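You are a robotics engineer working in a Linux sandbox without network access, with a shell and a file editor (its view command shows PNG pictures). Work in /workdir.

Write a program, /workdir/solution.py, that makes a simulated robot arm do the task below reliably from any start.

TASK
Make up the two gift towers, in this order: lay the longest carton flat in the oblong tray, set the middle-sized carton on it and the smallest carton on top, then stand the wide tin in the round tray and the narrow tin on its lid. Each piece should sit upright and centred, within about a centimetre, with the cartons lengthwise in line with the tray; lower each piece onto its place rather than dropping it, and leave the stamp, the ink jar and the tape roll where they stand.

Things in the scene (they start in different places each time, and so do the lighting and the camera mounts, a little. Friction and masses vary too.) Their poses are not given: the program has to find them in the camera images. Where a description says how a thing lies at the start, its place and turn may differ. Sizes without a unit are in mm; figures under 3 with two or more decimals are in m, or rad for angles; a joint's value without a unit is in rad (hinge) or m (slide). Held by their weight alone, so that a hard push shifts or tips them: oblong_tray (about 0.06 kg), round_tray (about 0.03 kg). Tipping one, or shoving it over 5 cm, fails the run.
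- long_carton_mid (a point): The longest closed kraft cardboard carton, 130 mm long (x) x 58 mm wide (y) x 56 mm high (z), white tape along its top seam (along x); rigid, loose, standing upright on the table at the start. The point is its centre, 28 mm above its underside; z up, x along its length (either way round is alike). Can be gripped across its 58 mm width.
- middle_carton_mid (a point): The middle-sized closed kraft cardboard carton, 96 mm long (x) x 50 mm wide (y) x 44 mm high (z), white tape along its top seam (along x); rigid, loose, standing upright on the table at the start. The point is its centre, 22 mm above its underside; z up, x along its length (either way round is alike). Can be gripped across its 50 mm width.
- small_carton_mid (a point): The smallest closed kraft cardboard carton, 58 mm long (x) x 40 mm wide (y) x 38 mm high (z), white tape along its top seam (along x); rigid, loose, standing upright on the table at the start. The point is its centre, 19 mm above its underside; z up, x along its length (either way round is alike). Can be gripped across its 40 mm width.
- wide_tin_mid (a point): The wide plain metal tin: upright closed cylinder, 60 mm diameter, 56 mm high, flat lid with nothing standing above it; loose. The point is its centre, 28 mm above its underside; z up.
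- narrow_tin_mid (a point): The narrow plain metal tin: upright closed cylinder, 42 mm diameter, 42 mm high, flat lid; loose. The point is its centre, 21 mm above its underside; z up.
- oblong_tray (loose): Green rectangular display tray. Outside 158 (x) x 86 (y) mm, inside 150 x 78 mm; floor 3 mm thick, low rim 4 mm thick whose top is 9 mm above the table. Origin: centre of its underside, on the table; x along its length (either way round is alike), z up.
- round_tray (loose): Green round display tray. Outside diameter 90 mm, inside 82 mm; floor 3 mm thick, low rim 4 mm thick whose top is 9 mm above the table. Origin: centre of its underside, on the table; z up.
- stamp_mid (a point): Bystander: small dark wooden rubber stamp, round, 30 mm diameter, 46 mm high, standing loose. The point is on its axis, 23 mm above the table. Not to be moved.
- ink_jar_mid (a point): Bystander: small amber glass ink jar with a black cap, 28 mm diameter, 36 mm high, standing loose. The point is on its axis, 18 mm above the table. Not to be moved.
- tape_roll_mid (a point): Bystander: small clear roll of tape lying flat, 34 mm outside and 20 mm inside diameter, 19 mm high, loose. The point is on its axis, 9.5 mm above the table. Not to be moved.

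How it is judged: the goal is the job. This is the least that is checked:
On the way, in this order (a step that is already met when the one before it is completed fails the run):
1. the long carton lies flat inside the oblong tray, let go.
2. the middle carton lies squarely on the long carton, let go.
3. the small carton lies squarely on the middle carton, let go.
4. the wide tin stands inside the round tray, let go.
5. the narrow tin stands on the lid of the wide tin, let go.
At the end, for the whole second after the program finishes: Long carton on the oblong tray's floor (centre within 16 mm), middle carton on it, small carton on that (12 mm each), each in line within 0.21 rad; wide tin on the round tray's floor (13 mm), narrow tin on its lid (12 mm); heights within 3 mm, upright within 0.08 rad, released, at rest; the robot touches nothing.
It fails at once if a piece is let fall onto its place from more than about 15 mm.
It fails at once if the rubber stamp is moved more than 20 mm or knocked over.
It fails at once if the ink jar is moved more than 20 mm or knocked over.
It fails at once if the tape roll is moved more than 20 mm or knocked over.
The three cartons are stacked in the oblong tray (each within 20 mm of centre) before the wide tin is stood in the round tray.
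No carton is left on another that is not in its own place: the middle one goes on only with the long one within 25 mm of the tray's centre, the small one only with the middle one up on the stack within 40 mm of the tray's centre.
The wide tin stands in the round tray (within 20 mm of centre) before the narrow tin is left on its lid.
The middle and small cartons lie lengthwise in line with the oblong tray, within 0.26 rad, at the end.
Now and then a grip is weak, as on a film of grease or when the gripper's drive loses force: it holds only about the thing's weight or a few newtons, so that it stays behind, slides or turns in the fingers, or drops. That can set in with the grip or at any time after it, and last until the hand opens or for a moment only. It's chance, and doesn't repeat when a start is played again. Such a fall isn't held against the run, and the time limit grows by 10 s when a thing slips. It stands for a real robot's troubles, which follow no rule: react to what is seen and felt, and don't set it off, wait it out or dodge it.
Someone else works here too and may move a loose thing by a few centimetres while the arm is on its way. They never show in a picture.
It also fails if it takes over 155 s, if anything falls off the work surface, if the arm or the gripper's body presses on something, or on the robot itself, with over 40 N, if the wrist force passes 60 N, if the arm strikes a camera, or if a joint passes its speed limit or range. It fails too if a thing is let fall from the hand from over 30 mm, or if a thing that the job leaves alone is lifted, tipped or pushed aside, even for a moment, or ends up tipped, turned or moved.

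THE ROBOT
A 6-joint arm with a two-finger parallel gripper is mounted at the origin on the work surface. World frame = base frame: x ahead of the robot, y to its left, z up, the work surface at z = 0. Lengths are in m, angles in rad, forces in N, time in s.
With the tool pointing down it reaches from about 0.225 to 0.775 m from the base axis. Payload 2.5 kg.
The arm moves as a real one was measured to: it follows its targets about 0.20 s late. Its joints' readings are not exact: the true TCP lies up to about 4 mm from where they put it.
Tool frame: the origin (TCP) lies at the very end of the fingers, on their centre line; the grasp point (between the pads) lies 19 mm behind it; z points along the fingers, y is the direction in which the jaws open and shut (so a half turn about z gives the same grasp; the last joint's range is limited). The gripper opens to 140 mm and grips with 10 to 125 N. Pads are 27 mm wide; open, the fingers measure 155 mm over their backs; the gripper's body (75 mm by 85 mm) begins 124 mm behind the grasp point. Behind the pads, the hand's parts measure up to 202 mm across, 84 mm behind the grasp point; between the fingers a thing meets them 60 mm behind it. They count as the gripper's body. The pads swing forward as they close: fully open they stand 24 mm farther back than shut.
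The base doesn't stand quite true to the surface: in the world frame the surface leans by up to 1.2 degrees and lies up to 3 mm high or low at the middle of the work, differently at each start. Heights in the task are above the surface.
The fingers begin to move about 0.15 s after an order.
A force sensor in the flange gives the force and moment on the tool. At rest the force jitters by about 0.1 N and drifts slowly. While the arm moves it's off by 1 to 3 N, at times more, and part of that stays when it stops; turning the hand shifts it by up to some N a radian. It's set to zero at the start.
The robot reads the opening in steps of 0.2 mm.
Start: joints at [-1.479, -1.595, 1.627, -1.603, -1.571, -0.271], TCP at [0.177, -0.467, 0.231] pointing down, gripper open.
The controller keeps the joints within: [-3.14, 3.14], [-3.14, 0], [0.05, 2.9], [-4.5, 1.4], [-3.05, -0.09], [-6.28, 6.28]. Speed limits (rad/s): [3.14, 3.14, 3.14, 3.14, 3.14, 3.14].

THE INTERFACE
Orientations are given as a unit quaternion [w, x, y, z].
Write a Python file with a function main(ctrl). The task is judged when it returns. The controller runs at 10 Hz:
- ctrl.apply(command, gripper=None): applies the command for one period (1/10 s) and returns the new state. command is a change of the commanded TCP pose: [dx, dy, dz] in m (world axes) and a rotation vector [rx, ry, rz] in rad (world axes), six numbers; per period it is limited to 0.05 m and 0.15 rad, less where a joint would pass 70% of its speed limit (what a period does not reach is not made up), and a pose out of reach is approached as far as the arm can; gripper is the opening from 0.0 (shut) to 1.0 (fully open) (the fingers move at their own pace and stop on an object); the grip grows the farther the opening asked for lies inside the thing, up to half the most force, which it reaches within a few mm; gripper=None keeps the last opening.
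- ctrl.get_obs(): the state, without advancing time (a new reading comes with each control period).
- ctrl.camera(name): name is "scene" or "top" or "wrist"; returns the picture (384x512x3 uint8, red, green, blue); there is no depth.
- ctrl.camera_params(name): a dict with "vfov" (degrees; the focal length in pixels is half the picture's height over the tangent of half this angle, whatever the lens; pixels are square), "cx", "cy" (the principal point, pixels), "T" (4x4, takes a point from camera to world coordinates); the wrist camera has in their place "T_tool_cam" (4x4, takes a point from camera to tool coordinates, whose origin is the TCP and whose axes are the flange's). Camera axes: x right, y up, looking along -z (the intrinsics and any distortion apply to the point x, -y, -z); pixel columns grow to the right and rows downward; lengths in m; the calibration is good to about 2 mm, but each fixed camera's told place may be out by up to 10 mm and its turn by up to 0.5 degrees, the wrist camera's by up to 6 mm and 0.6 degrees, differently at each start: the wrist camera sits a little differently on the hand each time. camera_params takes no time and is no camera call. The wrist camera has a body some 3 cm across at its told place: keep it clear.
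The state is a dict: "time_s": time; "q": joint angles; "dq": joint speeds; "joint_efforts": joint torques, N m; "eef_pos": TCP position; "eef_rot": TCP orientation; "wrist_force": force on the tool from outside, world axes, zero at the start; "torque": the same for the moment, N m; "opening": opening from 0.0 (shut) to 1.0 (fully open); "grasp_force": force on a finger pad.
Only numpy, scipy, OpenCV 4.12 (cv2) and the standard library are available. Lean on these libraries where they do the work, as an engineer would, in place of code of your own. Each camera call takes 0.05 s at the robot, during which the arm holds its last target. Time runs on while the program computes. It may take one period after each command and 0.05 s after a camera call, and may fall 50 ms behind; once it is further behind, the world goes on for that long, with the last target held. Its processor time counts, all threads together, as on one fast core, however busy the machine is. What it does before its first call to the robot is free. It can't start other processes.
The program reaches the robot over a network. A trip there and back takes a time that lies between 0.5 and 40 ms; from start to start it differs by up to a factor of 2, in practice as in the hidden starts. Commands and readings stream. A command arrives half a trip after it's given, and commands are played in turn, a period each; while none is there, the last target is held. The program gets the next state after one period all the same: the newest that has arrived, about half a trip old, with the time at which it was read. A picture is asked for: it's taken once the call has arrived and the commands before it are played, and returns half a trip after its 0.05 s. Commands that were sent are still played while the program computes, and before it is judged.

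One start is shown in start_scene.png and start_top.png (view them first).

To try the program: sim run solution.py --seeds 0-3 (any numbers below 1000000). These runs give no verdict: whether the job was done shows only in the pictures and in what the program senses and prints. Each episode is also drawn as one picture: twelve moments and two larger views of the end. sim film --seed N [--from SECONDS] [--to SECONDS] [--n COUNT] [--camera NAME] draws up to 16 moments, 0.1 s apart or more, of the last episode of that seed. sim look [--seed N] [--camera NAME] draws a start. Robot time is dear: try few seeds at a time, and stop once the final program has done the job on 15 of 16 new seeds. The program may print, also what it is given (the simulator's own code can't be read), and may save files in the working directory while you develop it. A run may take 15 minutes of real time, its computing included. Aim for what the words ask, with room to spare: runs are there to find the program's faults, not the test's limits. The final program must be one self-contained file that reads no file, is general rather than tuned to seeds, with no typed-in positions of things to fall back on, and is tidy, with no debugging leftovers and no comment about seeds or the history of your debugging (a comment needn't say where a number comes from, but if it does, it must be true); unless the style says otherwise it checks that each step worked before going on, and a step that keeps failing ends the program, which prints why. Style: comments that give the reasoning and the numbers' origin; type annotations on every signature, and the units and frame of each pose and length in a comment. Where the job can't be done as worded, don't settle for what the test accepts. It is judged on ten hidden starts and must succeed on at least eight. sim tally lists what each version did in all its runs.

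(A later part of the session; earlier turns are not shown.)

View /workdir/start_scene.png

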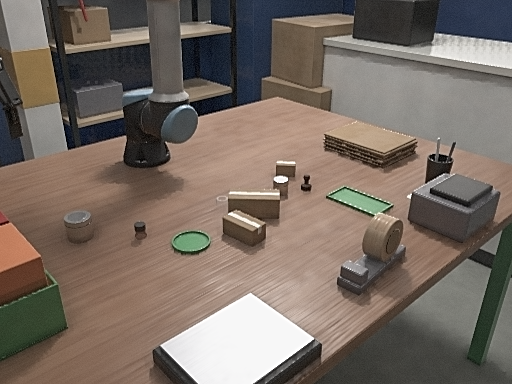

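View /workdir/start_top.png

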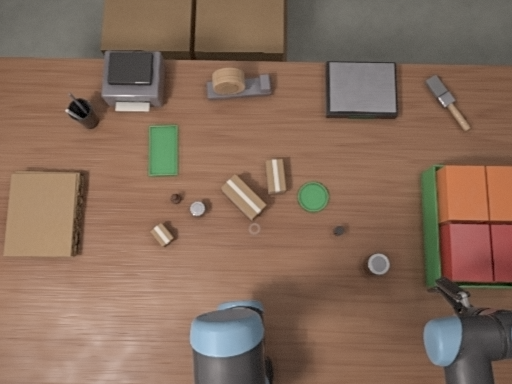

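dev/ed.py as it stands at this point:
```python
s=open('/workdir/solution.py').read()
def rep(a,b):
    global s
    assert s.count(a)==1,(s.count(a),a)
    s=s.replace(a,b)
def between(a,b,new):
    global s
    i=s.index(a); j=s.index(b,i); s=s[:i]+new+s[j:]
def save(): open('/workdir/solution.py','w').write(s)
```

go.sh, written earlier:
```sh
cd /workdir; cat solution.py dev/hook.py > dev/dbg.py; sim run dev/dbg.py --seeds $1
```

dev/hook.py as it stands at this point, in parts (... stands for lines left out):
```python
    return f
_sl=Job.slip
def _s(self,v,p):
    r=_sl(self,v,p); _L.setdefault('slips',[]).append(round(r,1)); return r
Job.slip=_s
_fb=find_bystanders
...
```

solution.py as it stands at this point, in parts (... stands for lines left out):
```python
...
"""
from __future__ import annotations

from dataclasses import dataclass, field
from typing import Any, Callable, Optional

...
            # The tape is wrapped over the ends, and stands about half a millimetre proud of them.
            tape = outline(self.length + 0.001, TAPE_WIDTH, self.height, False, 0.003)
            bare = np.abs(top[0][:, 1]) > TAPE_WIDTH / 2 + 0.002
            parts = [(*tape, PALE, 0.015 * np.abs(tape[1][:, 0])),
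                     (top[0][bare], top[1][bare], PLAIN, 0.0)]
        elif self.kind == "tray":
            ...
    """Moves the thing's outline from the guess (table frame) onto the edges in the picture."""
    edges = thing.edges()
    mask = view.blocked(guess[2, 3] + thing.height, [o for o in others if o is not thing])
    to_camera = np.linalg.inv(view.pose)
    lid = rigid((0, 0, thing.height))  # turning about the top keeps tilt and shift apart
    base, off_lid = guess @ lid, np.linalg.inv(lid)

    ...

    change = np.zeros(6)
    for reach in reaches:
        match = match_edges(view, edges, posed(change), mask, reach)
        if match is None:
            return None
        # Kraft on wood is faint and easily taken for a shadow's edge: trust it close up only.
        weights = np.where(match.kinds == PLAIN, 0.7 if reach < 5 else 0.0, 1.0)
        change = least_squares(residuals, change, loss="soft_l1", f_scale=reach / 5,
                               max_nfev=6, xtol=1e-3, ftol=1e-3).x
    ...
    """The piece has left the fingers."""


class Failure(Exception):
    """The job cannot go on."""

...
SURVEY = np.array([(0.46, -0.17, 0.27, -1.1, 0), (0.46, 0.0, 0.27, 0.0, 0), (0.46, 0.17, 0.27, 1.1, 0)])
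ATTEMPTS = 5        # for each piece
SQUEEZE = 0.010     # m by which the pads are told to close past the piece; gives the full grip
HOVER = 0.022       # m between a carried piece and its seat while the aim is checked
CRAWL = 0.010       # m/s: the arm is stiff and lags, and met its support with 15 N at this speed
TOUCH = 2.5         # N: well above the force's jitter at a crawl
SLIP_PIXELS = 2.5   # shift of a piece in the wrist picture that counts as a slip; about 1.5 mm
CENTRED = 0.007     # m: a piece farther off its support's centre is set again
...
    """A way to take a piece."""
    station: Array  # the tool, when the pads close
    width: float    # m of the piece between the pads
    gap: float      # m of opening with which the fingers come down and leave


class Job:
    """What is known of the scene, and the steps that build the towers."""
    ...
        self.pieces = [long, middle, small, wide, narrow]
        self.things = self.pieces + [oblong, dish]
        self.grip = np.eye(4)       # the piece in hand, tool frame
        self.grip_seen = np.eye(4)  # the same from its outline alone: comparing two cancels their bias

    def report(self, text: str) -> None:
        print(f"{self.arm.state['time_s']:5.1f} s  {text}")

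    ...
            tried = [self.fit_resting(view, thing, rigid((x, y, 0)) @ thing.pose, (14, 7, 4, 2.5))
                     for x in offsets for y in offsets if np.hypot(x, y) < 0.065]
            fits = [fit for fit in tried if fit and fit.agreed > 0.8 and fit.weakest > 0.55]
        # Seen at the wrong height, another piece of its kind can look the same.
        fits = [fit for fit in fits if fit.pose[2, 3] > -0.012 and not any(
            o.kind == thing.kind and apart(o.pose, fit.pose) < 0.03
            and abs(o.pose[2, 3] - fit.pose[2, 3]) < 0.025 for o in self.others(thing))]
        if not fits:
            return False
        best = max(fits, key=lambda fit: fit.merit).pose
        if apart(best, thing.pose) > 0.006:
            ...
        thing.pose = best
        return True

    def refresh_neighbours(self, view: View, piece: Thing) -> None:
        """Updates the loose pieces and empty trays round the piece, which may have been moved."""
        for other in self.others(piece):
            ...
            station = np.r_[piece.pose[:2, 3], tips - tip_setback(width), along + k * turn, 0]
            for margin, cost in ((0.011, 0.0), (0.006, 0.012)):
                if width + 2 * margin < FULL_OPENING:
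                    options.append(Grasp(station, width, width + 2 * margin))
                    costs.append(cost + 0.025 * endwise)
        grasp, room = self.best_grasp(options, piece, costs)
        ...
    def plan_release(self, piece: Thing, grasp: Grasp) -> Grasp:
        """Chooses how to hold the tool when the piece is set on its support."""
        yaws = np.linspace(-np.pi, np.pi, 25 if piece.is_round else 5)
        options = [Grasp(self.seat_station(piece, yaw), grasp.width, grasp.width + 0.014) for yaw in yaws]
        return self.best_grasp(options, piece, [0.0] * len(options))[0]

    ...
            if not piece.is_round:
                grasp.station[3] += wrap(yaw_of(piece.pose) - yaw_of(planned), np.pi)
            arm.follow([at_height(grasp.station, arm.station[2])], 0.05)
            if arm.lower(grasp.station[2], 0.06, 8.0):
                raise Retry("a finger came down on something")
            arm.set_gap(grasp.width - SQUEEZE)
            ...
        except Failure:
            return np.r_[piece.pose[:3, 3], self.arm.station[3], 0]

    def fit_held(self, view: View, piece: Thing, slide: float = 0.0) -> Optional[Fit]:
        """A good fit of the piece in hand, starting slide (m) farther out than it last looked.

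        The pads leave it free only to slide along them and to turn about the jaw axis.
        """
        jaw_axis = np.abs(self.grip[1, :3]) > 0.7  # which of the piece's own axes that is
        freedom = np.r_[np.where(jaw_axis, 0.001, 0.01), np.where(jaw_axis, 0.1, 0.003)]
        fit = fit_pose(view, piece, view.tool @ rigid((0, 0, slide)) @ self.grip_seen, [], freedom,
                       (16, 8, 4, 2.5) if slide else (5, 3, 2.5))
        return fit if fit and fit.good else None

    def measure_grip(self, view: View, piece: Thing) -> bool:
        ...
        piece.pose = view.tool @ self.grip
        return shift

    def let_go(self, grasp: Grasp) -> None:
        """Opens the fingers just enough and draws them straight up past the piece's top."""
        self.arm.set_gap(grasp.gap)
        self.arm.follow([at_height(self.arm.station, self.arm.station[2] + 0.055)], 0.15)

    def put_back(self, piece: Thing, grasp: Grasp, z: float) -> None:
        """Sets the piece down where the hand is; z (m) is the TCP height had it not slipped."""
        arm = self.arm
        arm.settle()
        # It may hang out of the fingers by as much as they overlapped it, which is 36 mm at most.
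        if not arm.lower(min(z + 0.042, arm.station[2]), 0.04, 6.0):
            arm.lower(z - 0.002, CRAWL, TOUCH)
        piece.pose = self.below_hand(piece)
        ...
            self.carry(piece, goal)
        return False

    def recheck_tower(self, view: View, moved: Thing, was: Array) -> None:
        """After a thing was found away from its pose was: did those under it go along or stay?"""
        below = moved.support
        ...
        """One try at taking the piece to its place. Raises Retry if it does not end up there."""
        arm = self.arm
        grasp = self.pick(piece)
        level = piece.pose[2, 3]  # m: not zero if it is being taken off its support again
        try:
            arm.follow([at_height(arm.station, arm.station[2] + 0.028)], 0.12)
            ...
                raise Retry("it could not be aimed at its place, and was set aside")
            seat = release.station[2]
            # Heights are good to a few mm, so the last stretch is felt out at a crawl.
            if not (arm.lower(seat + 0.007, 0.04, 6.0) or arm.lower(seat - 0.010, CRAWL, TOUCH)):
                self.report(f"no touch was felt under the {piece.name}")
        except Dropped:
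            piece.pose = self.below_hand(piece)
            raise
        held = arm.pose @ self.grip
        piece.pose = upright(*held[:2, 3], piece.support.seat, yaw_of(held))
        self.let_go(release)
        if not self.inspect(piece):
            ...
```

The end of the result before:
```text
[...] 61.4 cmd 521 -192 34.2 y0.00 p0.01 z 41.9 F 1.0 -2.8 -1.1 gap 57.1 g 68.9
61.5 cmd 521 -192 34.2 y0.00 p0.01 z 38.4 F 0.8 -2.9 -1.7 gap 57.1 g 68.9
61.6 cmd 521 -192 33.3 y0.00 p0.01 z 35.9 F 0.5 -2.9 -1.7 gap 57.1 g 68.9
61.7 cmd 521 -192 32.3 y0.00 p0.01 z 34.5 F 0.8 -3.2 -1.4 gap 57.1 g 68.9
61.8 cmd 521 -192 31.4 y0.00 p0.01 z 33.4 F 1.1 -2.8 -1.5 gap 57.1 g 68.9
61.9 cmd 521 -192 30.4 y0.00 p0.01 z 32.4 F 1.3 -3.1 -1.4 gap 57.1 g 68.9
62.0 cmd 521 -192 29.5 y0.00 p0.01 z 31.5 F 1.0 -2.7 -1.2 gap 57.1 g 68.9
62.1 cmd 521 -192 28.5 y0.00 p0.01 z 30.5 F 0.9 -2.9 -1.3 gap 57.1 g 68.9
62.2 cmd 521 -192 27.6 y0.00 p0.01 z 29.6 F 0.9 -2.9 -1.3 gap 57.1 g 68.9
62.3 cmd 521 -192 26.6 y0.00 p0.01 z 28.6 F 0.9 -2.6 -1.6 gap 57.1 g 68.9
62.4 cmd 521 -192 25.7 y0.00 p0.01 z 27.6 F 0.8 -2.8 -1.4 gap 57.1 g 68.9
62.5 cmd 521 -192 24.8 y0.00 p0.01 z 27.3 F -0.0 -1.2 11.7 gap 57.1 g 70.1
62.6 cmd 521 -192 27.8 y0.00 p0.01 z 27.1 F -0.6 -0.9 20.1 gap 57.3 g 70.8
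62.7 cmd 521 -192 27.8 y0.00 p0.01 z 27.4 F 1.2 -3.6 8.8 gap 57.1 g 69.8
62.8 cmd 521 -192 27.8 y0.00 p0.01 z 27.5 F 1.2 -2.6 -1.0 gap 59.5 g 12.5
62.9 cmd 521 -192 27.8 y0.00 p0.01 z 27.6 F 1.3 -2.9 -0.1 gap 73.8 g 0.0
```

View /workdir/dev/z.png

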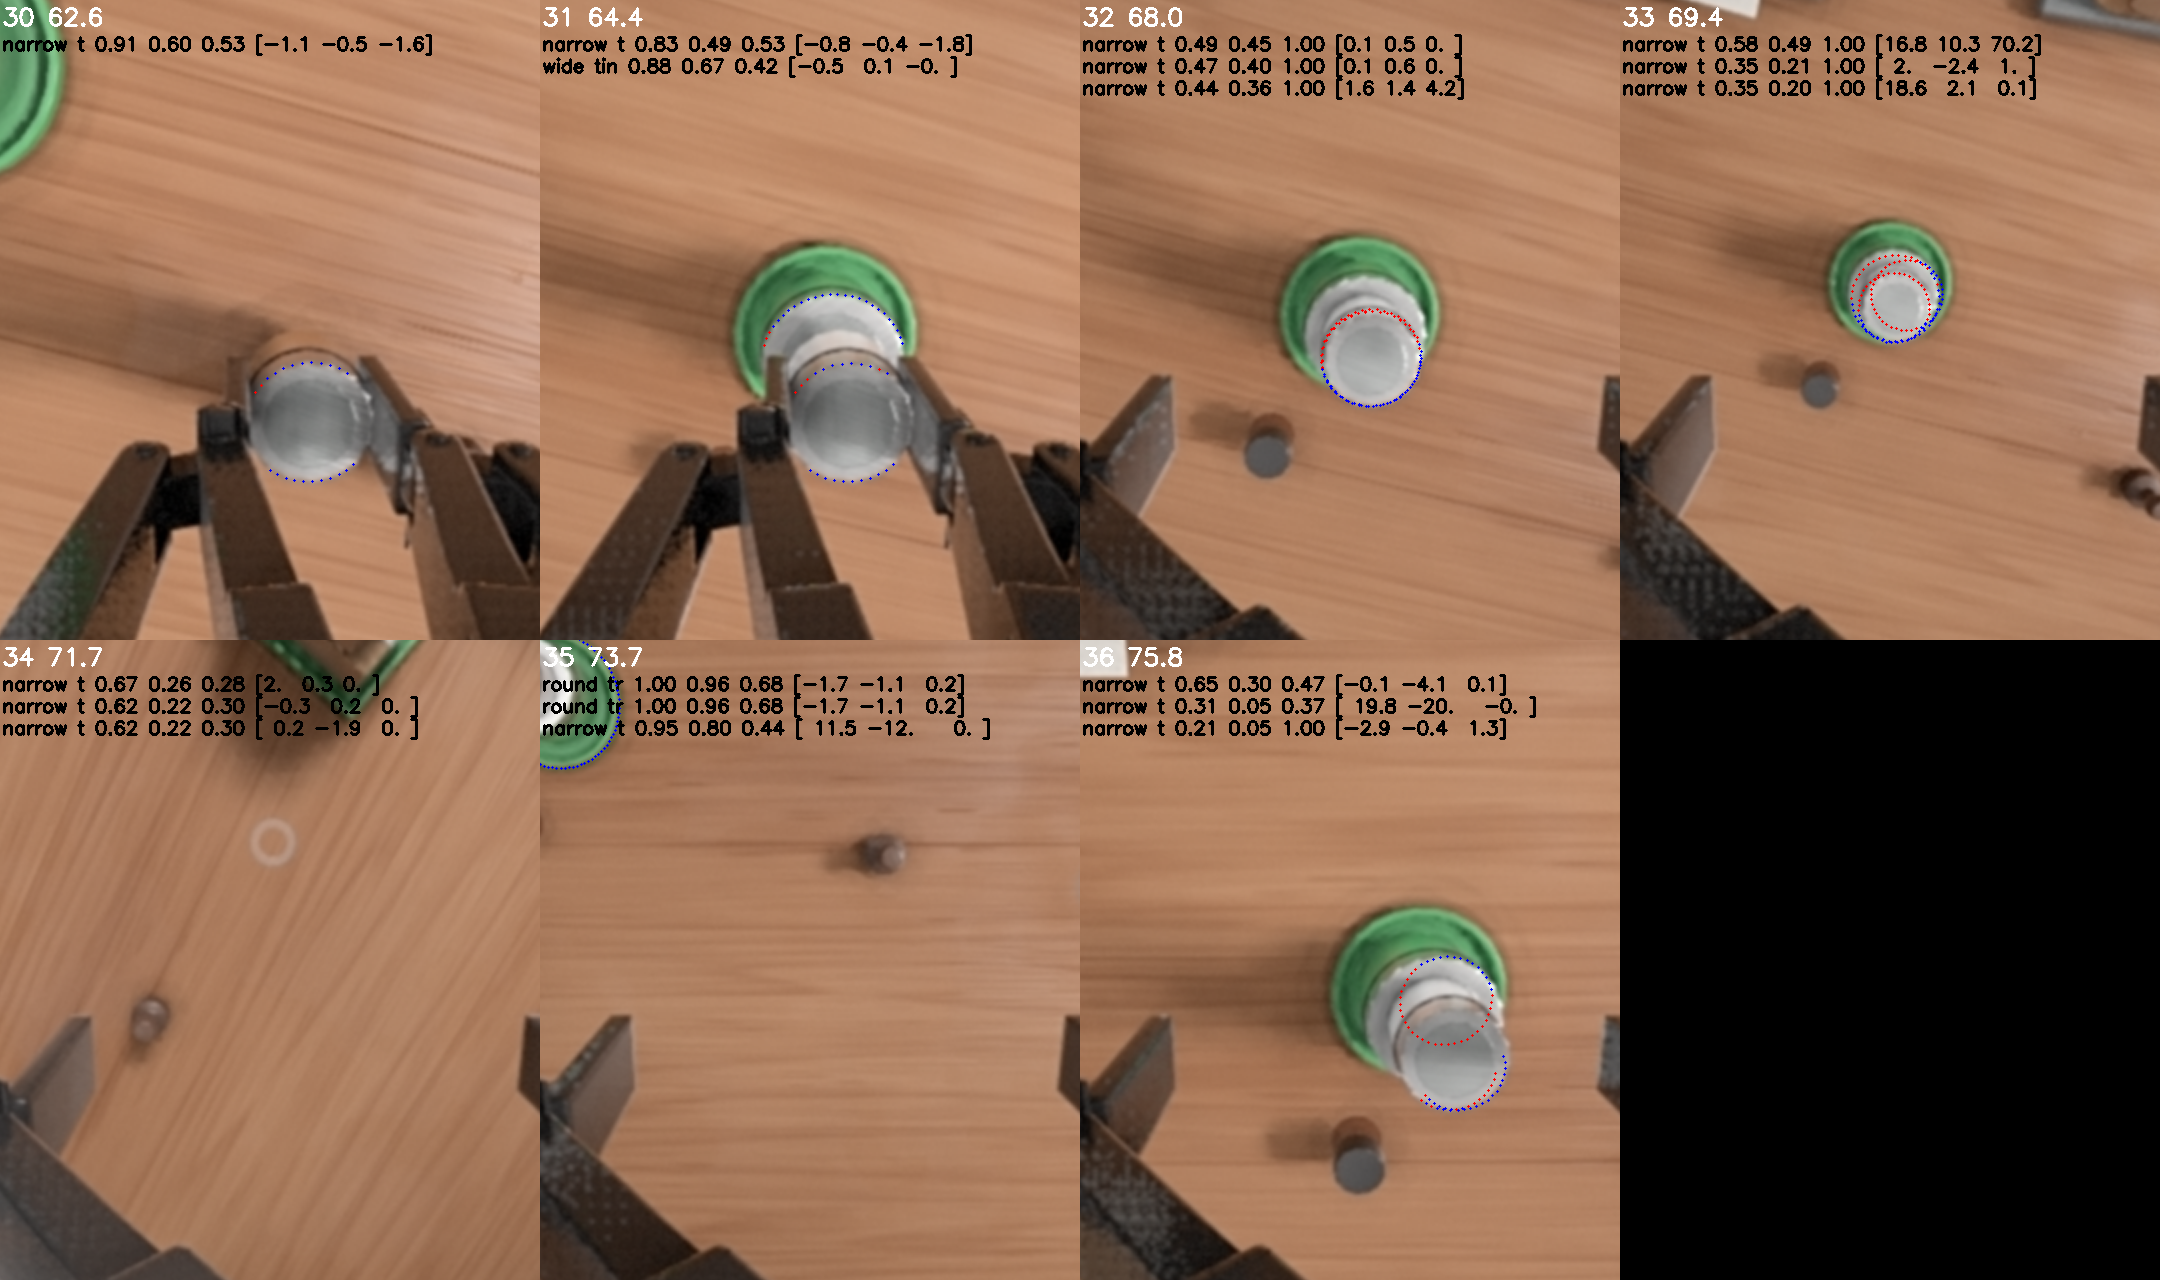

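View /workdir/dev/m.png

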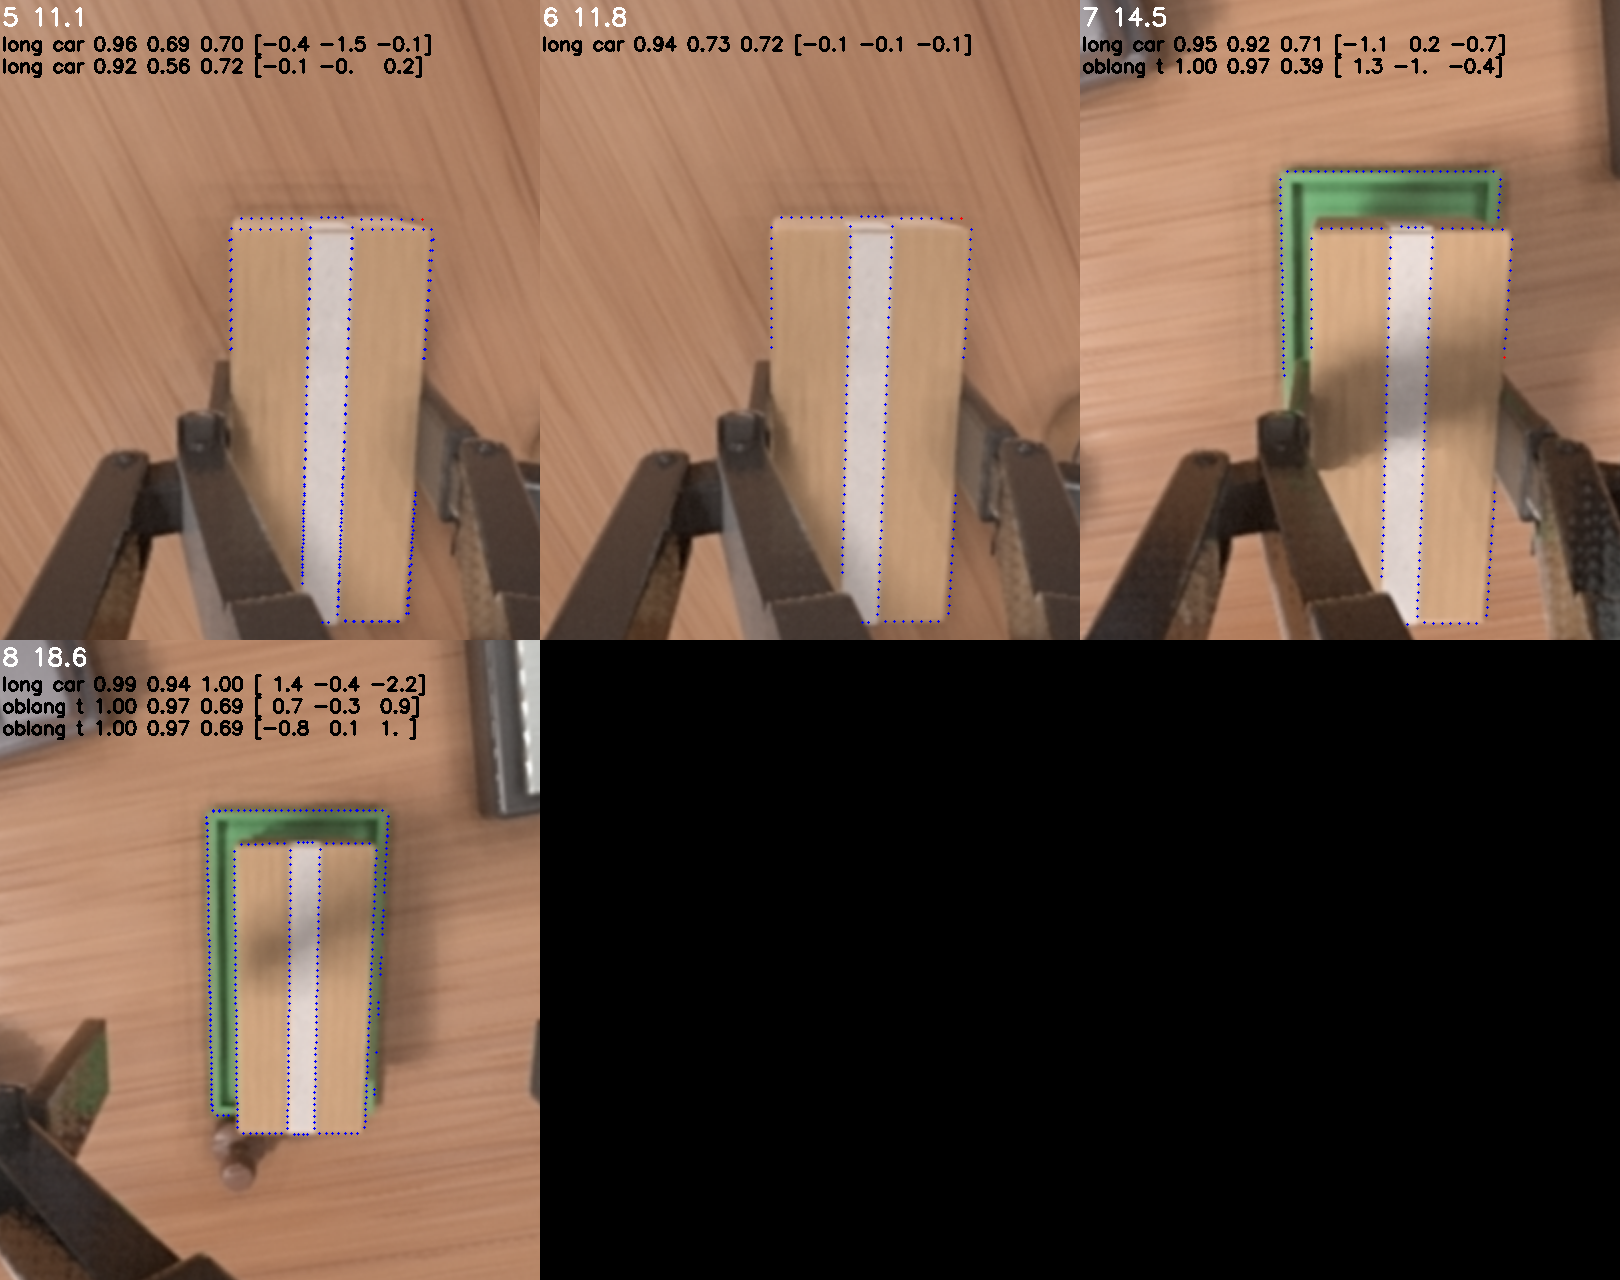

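```bash
cd /workdir; cat > dev/e2.py <<'E'
from ed import *
rep("0.015 * np.abs(tape[1][:, 0])","0.028 * np.abs(tape[1][:, 0])")
rep('''    to_camera = np.linalg.inv(view.pose)
    lid =''','''    backdrop = np.zeros_like(mask)  # lid against lid shows no change of hue, only of shade
    for other in others:
        if other is not thing and other.kind == thing.kind == "tin" and other.top < guess[2, 3] + 0.02:
            view.cover(backdrop, transform(other.pose, other.rim()))
    to_camera = np.linalg.inv(view.pose)
    lid =''')
rep('''        match = match_edges(view, edges, posed(change), mask, reach)
''','''        on_lid = sample(backdrop, view.project(transform(posed(change), edges.points))[None])[0]
        match = match_edges(view, replace(edges, kinds=np.where(on_lid, PLAIN, edges.kinds)),
                            posed(change), mask, reach)
''')
rep("import dataclass, field","import dataclass, field, replace")
rep('''        weights = np.where(match.kinds == PLAIN''','''        weights = np.where(match.kinds == PLAIN''')
between("        # Seen at the wrong height","        if not fits:\n            return False",'''        fits = [fit for fit in fits if self.has_room(thing, fit.pose)]
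''')
rep('''    def refresh_neighbours''','''    def has_room(self, thing: Thing, pose: Array) -> bool:
        """Whether the thing could be at the pose: part of another thing can look just like it."""
        for other in self.others(thing):
            overlap = min(other.top, pose[2, 3] + thing.height) - max(other.pose[2, 3], pose[2, 3])
            centre = transform(np.linalg.inv(other.pose), pose[:3, 3])
            if other.kind != "bystander" and overlap > 0.012 and other.distance(centre) < 0.008:
                return False
        return bool(pose[2, 3] > -0.012)

    def refresh_neighbours''')
rep('''            if arm.lower(grasp.station[2], 0.06, 8.0):''','''            if (arm.lower(piece.top - 0.008, CAREFUL, BUMP)  # until the tips are past its top
                    or arm.lower(grasp.station[2], 0.05, BUMP)):''')
rep("TOUCH = 2.5 ",'''CAREFUL = 0.025     # m/s: where no touch is expected, yet one would stay under the wrist's 60 N
BUMP = 6.0          # N: above the force's error while the arm moves
TOUCH = 2.5 ''')
rep("min(z + 0.042, arm.station[2]), 0.04, 6.0)","min(z + 0.042, arm.station[2]), CAREFUL, BUMP)")
rep("arm.lower(seat + 0.007, 0.04, 6.0)","arm.lower(seat + 0.007, CAREFUL, BUMP)")
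rep("piece: Thing, slide: float = 0.0) -> Optional[Fit]:\n        \"\"\"A good fit of the piece in hand, starting slide (m) farther out than it last looked.",
 "piece: Thing, slide: Optional[float] = None) -> Optional[Fit]:\n        \"\"\"A good fit of the piece in hand: just where it was, or widely about slide (m) farther out.")
between("        fit = fit_pose(view, piece, view.tool @ rigid((0, 0, slide))","        return fit if fit and fit.good",'''        guess = view.tool @ rigid((0, 0, slide or 0)) @ self.grip_seen
        fit = fit_pose(view, piece, guess, self.things if piece.kind == "tin" else [], freedom,
                       (2.5, 2.5) if slide is None else (16, 8, 4, 2.5))
''')
rep('self.things if piece.kind == "tin" else [], freedom','[piece.support], freedom')
between("    def slip(","    def let_go(",'''    def slip(self, view: View, piece: Thing) -> tuple[float, Array]:
        """How far (pixels) the piece has shifted in the hand, and its pose as seen (tool frame).

        The shift is infinite if the piece is not to be seen between the pads.
        """
        fit = self.fit_held(view, piece)
        if not (fit and fit.agreed > 0.9 and fit.weakest > 0.65):
            wide = [self.fit_held(view, piece, slide) for slide in (0.0, 0.010, 0.022)]
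            to_beat = 1.15 * fit.merit if fit else 0.0  # a slip has to be the clearly better account
            fit = max((f for f in wide if f and f.merit > to_beat), key=lambda f: f.merit, default=fit)
        if fit is None:
            return np.inf, self.grip_seen
        before, after = (view.project(transform(pose, fit.match.points))
                         for pose in (view.tool @ self.grip_seen, fit.pose))
        shift = np.abs(np.sum((after - before) * fit.match.normals, axis=1)).max()
        return float(shift), np.linalg.inv(view.tool) @ fit.pose

''')
between("    def put_back(","    def recheck_tower",'''    def set_aside(self, piece: Thing, grasp: Grasp) -> None:
        """Backs along the trail to where nothing is underneath, and sets the piece down there."""
        arm = self.arm
        if self.trail:
            arm.follow([at_height(s, arm.station[2] + 0.01) for s in self.trail[::-1]], 0.2)
        arm.settle()
        below = np.linalg.norm(arm.station[:2] - grasp.station[:2]) > 0.005
        z = grasp.station[2] - below * grasp.level  # TCP height (m) at touchdown, had it not slipped
        # It may hang out of the fingers by as much as they overlapped it, which is 36 mm at most.
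        if not arm.lower(min(z + 0.042, arm.station[2]), CAREFUL, BUMP):
            arm.lower(z - 0.002, CRAWL, TOUCH)
        piece.pose = self.below_hand()
        self.let_go(grasp)

    def below_hand(self) -> Array:
        """Where to look first for a piece that has left the hand: on the table right below it."""
        held = self.arm.pose @ self.grip
        return upright(*held[:2, 3], 0, yaw_of(held))

    def carry(self, piece: Thing, goal: Array) -> None:
        """Carries the piece to rest at the goal, feeling and watching the grip on the way."""
        arm = self.arm
        route, room = plan_carry(arm.station, goal, piece, self.grip, arm.opening, self.others(piece))
        forces: list[float] = []
        doubts = 0

        def slipping() -> bool:
            nonlocal doubts
            nearest = np.argmin(np.linalg.norm(route[:, :2] - arm.station[:2], axis=1))
            self.trail = [] if room[nearest] > 0.025 else self.trail
            self.trail.append(arm.station)
            forces.append(arm.state["grasp_force"])
            if np.linalg.norm(arm.station[:2] - goal[:2]) < 0.03:
                return False  # its own place is now the nearest one to set it down on
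            if len(forces) % 7 == 0:
                shift, _ = self.slip(arm.look(), piece)
                doubts = doubts + 1 if shift > 2 * SLIP_PIXELS else 0
                if doubts > (shift == np.inf):  # not seeing it once may be the background's fault
                    return True
            return len(forces) > 2 and max(forces[-3:]) < WEAK_GRIP

        if arm.follow([*route, goal], 0.2, slipping):
            raise Insecure("it began to slip on the way")
        arm.settle()

    def aim(self, piece: Thing, grasp: Grasp) -> Grasp:
        """Brings the piece over the centre of its support, seen past it in the wrist picture."""
        arm, support = self.arm, piece.support
        release = self.plan_release(piece, grasp)
        goal = at_height(release.station, release.station[2] + HOVER)
        for _ in range(5):
            self.carry(piece, goal)
            view = arm.look()
            shift, seen = self.slip(view, piece)
            if shift == np.inf or tilt_of(seen) > 0.5:
                raise Insecure("it has slipped too far to be set in its place")
            if shift > SLIP_PIXELS:
                self.report(f"the {piece.name} has shifted in the fingers; allowing for that")
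                self.grip, self.grip_seen = seen @ np.linalg.inv(self.grip_seen) @ self.grip, seen
            piece.pose, expected = view.tool @ self.grip, support.pose
            if not self.spot(view, support):
                # The camera looks down ahead of the hand, so drawing back gives a fuller view.
                back = 0.05 * np.array([np.cos(release.station[3]), np.sin(release.station[3])])
                goal = release.station + np.r_[-back, 0.06, 0, 0]
                continue
            if apart(support.pose, expected) > 0.006:
                self.recheck_tower(view, support, expected)
                if support.placed and not self.sits_well(support):
                    support.placed = False
                    raise Insecure(f"the {support.name} has left its place")
                release = self.plan_release(piece, grasp)
            release.station = self.seat_station(piece, release.station[3])
            goal = at_height(release.station, release.station[2] + HOVER)
            if np.linalg.norm((goal - arm.station) * (1, 1, 0.3, 0.06, 0.03)) < 0.008:
                arm.follow([goal], 0.06)
                return release
        raise Insecure(f"the {support.name} could not be made out under it")

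''')
rep("below = np.linalg.norm(arm.station[:2] - grasp.station[:2]) > 0.005\n        z = grasp.station[2] - below * grasp.level  # TCP height (m) at touchdown, had it not slipped",
"z = grasp.station[2]  # TCP height (m) at touchdown, had it not slipped\n        if np.linalg.norm(arm.station[:2] - grasp.station[:2]) > 0.005:\n            z -= grasp.level")
between("        level = piece.pose[2, 3]  #","        held = arm.pose @ self.grip\n        piece.pose = upright(*held[:2, 3], piece.support.seat",'''        try:
            try:
                self.trail = []
                arm.follow([at_height(arm.station, arm.station[2] + 0.028)], 0.12)
                arm.step(arm.station)
                if (self.slip(arm.look(), piece)[0] > SLIP_PIXELS
                        or arm.state["grasp_force"] < WEAK_GRIP):
                    raise Insecure("it slipped as it was lifted")
                self.trail = [arm.station]
                release = self.aim(piece, grasp)
            except Insecure:
                self.set_aside(piece, grasp)
                raise
            seat = release.station[2]
            # Heights are good to a few mm, so the last stretch is felt out at a crawl.
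            if not (arm.lower(seat + 0.007, CAREFUL, BUMP) or arm.lower(seat - 0.008, CRAWL, TOUCH)):
                self.report(f"no touch was felt under the {piece.name}")
        except Dropped:
            piece.pose = self.below_hand()
            raise
''')
rep('''class Failure(''','''class Insecure(Retry):
    """The piece is still in the fingers, but has to be set down short of its place."""


class Failure(''')
rep("    gap: float      # m of opening with which the fingers come down and leave\n","    gap: float      # m of opening with which the fingers come down and leave\n    level: float    # m above the table at which the piece stands\n")
rep("Grasp(station, width, width + 2 * margin)","Grasp(station, width, width + 2 * margin, piece.pose[2, 3])")
rep("options = [Grasp(self.seat_station(piece, yaw), grasp.width, grasp.width + 0.014) for yaw in yaws]","options = [Grasp(self.seat_station(piece, yaw), grasp.width, grasp.width + 0.014, piece.support.seat)\n                   for yaw in yaws]")
rep("HOVER = 0.022","WEAK_GRIP = 15.0    # N on a pad; a sound grip reads about 60\nHOVER = 0.022")
rep("cancels their bias\n","cancels their bias\n        self.trail: list[Array] = []  # stations carried through since there was last bare table below\n")
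save()
E
cd dev; python3 e2.py; cd ..; sed -i "s/append(round(r,1))/append(round(r[0],1))/" dev/hook.py; time bash dev/go.sh 12-17
```

```text
seed 12: ran (79.68 s, 1.44 s of it while the program computed)
  peaks (forces smoothed over 0.04 s; joint_speed as a share of its limit): {'wrist_N': 21.08, 'joint_speed': 0.29}
  printed:
     19.5 s  the long carton is in place, 2.7 mm off centre
     36.0 s  the middle carton is in place, 1.0 mm off centre
     50.9 s  the small carton is in place, 1.1 mm off centre
     63.7 s  the wide tin is in place, 0.8 mm off centre
     75.4 s  the narrow tin is in place, 1.3 mm off centre
     78.2 s  both towers are built
    slips [0.7, 1.5, 1.5, 0.4, 0.1, 0.1, 0.3, 0.2, 0.1, 0.1, 0.5, 0.4, 0.3, 0.2, 0.4, 1.0, 1.9, 1.8, 1.8, 0.2, 0.3, 0.2, 0.1, 0.2, 0.3]
    dev/r_20848553.pkl
seed 13: ran (89.27 s, 1.26 s of it while the program computed)
  peaks (forces smoothed over 0.04 s; joint_speed as a share of its limit): {'wrist_N': 15.31, 'joint_speed': 0.34}; upsets: ['long_carton was moved 32 mm at 1.2 s']
  printed:
     20.0 s  the long carton is in place, 0.5 mm off centre
     34.8 s  the middle carton is in place, 0.9 mm off centre
     46.9 s  no touch was felt under the small carton
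     48.6 s  trouble with the small carton: it does not sit squarely
     57.9 s  the small carton is in place, 2.6 mm off centre
     69.6 s  the wide tin is in place, 1.0 mm off centre
     85.4 s  the narrow tin is in place, 1.6 mm off centre
     87.9 s  both towers are built
    slips [0.1, 1.0, 1.6, 1.9, 0.1, 0.2, 0.2, 0.3, 0.2, 0.2, 0.2, 0.3, 0.6, 0.3, 1.0, 0.3, 0.1, 0.2, 0.1, 0.3, 0.3, 0.2, 0.4, 0.4, 0.3, 0.3, 0.3]
    dev/r_20863955.pkl
seed 14: ran (91.59 s, 1.18 s of it while the program computed)
  peaks (forces smoothed over 0.04 s; joint_speed as a share of its limit): {'wrist_N': 17.61, 'joint_speed': 0.38}
  printed:
     19.9 s  the long carton is in place, 1.3 mm off centre
     33.4 s  the middle carton is in place, 0.5 mm off centre
     44.6 s  trouble with the small carton: it slipped as it was lifted
     58.2 s  the small carton is in place, 1.0 mm off centre
     70.8 s  the wide tin is in place, 1.1 mm off centre
     87.4 s  the narrow tin is in place, 0.5 mm off centre
     90.2 s  both towers are built
    slips [1.2, 0.9, 1.0, 1.1, 0.4, 0.2, 0.4, 0.5, 0.6, 16.3, 0.4, 0.4, 0.4, 0.4, 0.3, 0.8, 0.1, 0.2, 0.1, 0.3, 0.2, 0.2, 0.4, 0.3, 0.3, 0.3, 0.6, 0.7, 0.7]
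    dev/r_20860508.pkl
seed 15: ran (65.51 s, 0.86 s of it while the program computed)
  peaks (forces smoothed over 0.04 s; joint_speed as a share of its limit): {'wrist_N': 47.14, 'joint_speed': 0.27}
  printed:
     24.0 s  trouble with the long carton: it began to slip on the way
     34.1 s  trouble with the long carton: it slipped as it was lifted
     44.1 s  trouble with the long carton: it slipped as it was lifted
     54.1 s  trouble with the long carton: it slipped as it was lifted
     64.2 s  trouble with the long carton: it slipped as it was lifted
     64.2 s  giving up: the long carton failed 5 times
    slips [1.2, 1.0, 1.4, 1.6, 6.2, 5.2, 5.3, 5.5, 5.4]
    dev/r_20844000.pkl
seed 16: ran (84.07 s, 1.35 s of it while the program computed)
  peaks (forces smoothed over 0.04 s; joint_speed as a share of its limit): {'wrist_N': 19.34, 'joint_speed': 0.31}; upsets: ['long_carton was moved 20 mm at 7.3 s']
  printed:
      8.3 s  the long carton is 21 mm from where it was
     19.9 s  the long carton is in place, 1.1 mm off centre
     31.3 s  the middle carton is in place, 0.7 mm off centre
     41.6 s  trouble with the small carton: it slipped as it was lifted
     53.2 s  the small carton is in place, 1.7 mm off centre
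     65.8 s  the wide tin is in place, 0.3 mm off centre
     79.7 s  the narrow tin is in place, 0.9 mm off centre
     82.7 s  both towers are built
    slips [0.6, 0.5, 0.3, 0.9, 0.2, 0.3, 1.0, 0.2, 0.1, 0.1, 0.2, 0.3, 0.2, 0.3, 0.3, 0.3, 0.3, 0.3, 0.4, 0.9]
    dev/r_20910225.pkl
seed 17: ran (85.13 s, 1.35 s of it while the program computed)
  peaks (forces smoothed over 0.04 s; joint_speed as a share of its limit): {'wrist_N': 19.92, 'joint_speed': 0.46}
  printed:
     22.0 s  the long carton is in place, 0.4 mm off centre
     34.6 s  the middle carton is in place, 2.1 mm off centre
     40.8 s  trouble with the small carton: it fell from the fingers
     52.3 s  the small carton is in place, 2.1 mm off centre
     65.3 s  the wide tin is in place, 1.3 mm off centre
     81.0 s  the narrow tin is in place, 1.5 mm off centre
     83.7 s  both towers are built
    slips [0.6, 1.1, 1.2, 1.1, 1.1, 0.8, 0.1, 1.0, 0.8, 0.6, 15.8, 0.2, 0.2, 0.3, 0.2, 0.2, 0.1, 0.2, 0.2, 0.1, 0.3, 0.3, 0.4, 0.5, 0.3, 0.2, 1.2]
    dev/r_20915603.pkl
seed 12 drawn, picture: /workdir/pics/film_15_12.png
seed 13 drawn, picture: /workdir/pics/film_15_13.png
seed 14 drawn, picture: /workdir/pics/film_15_14.png
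seed 15 drawn, picture: /workdir/pics/film_15_15.png
seed 16 drawn, picture: /workdir/pics/film_15_16.png
seed 17 drawn, picture: /workdir/pics/film_15_17.png
6 run

real	2m5.588s
user	0m0.021s
sys	0m0.010s
```

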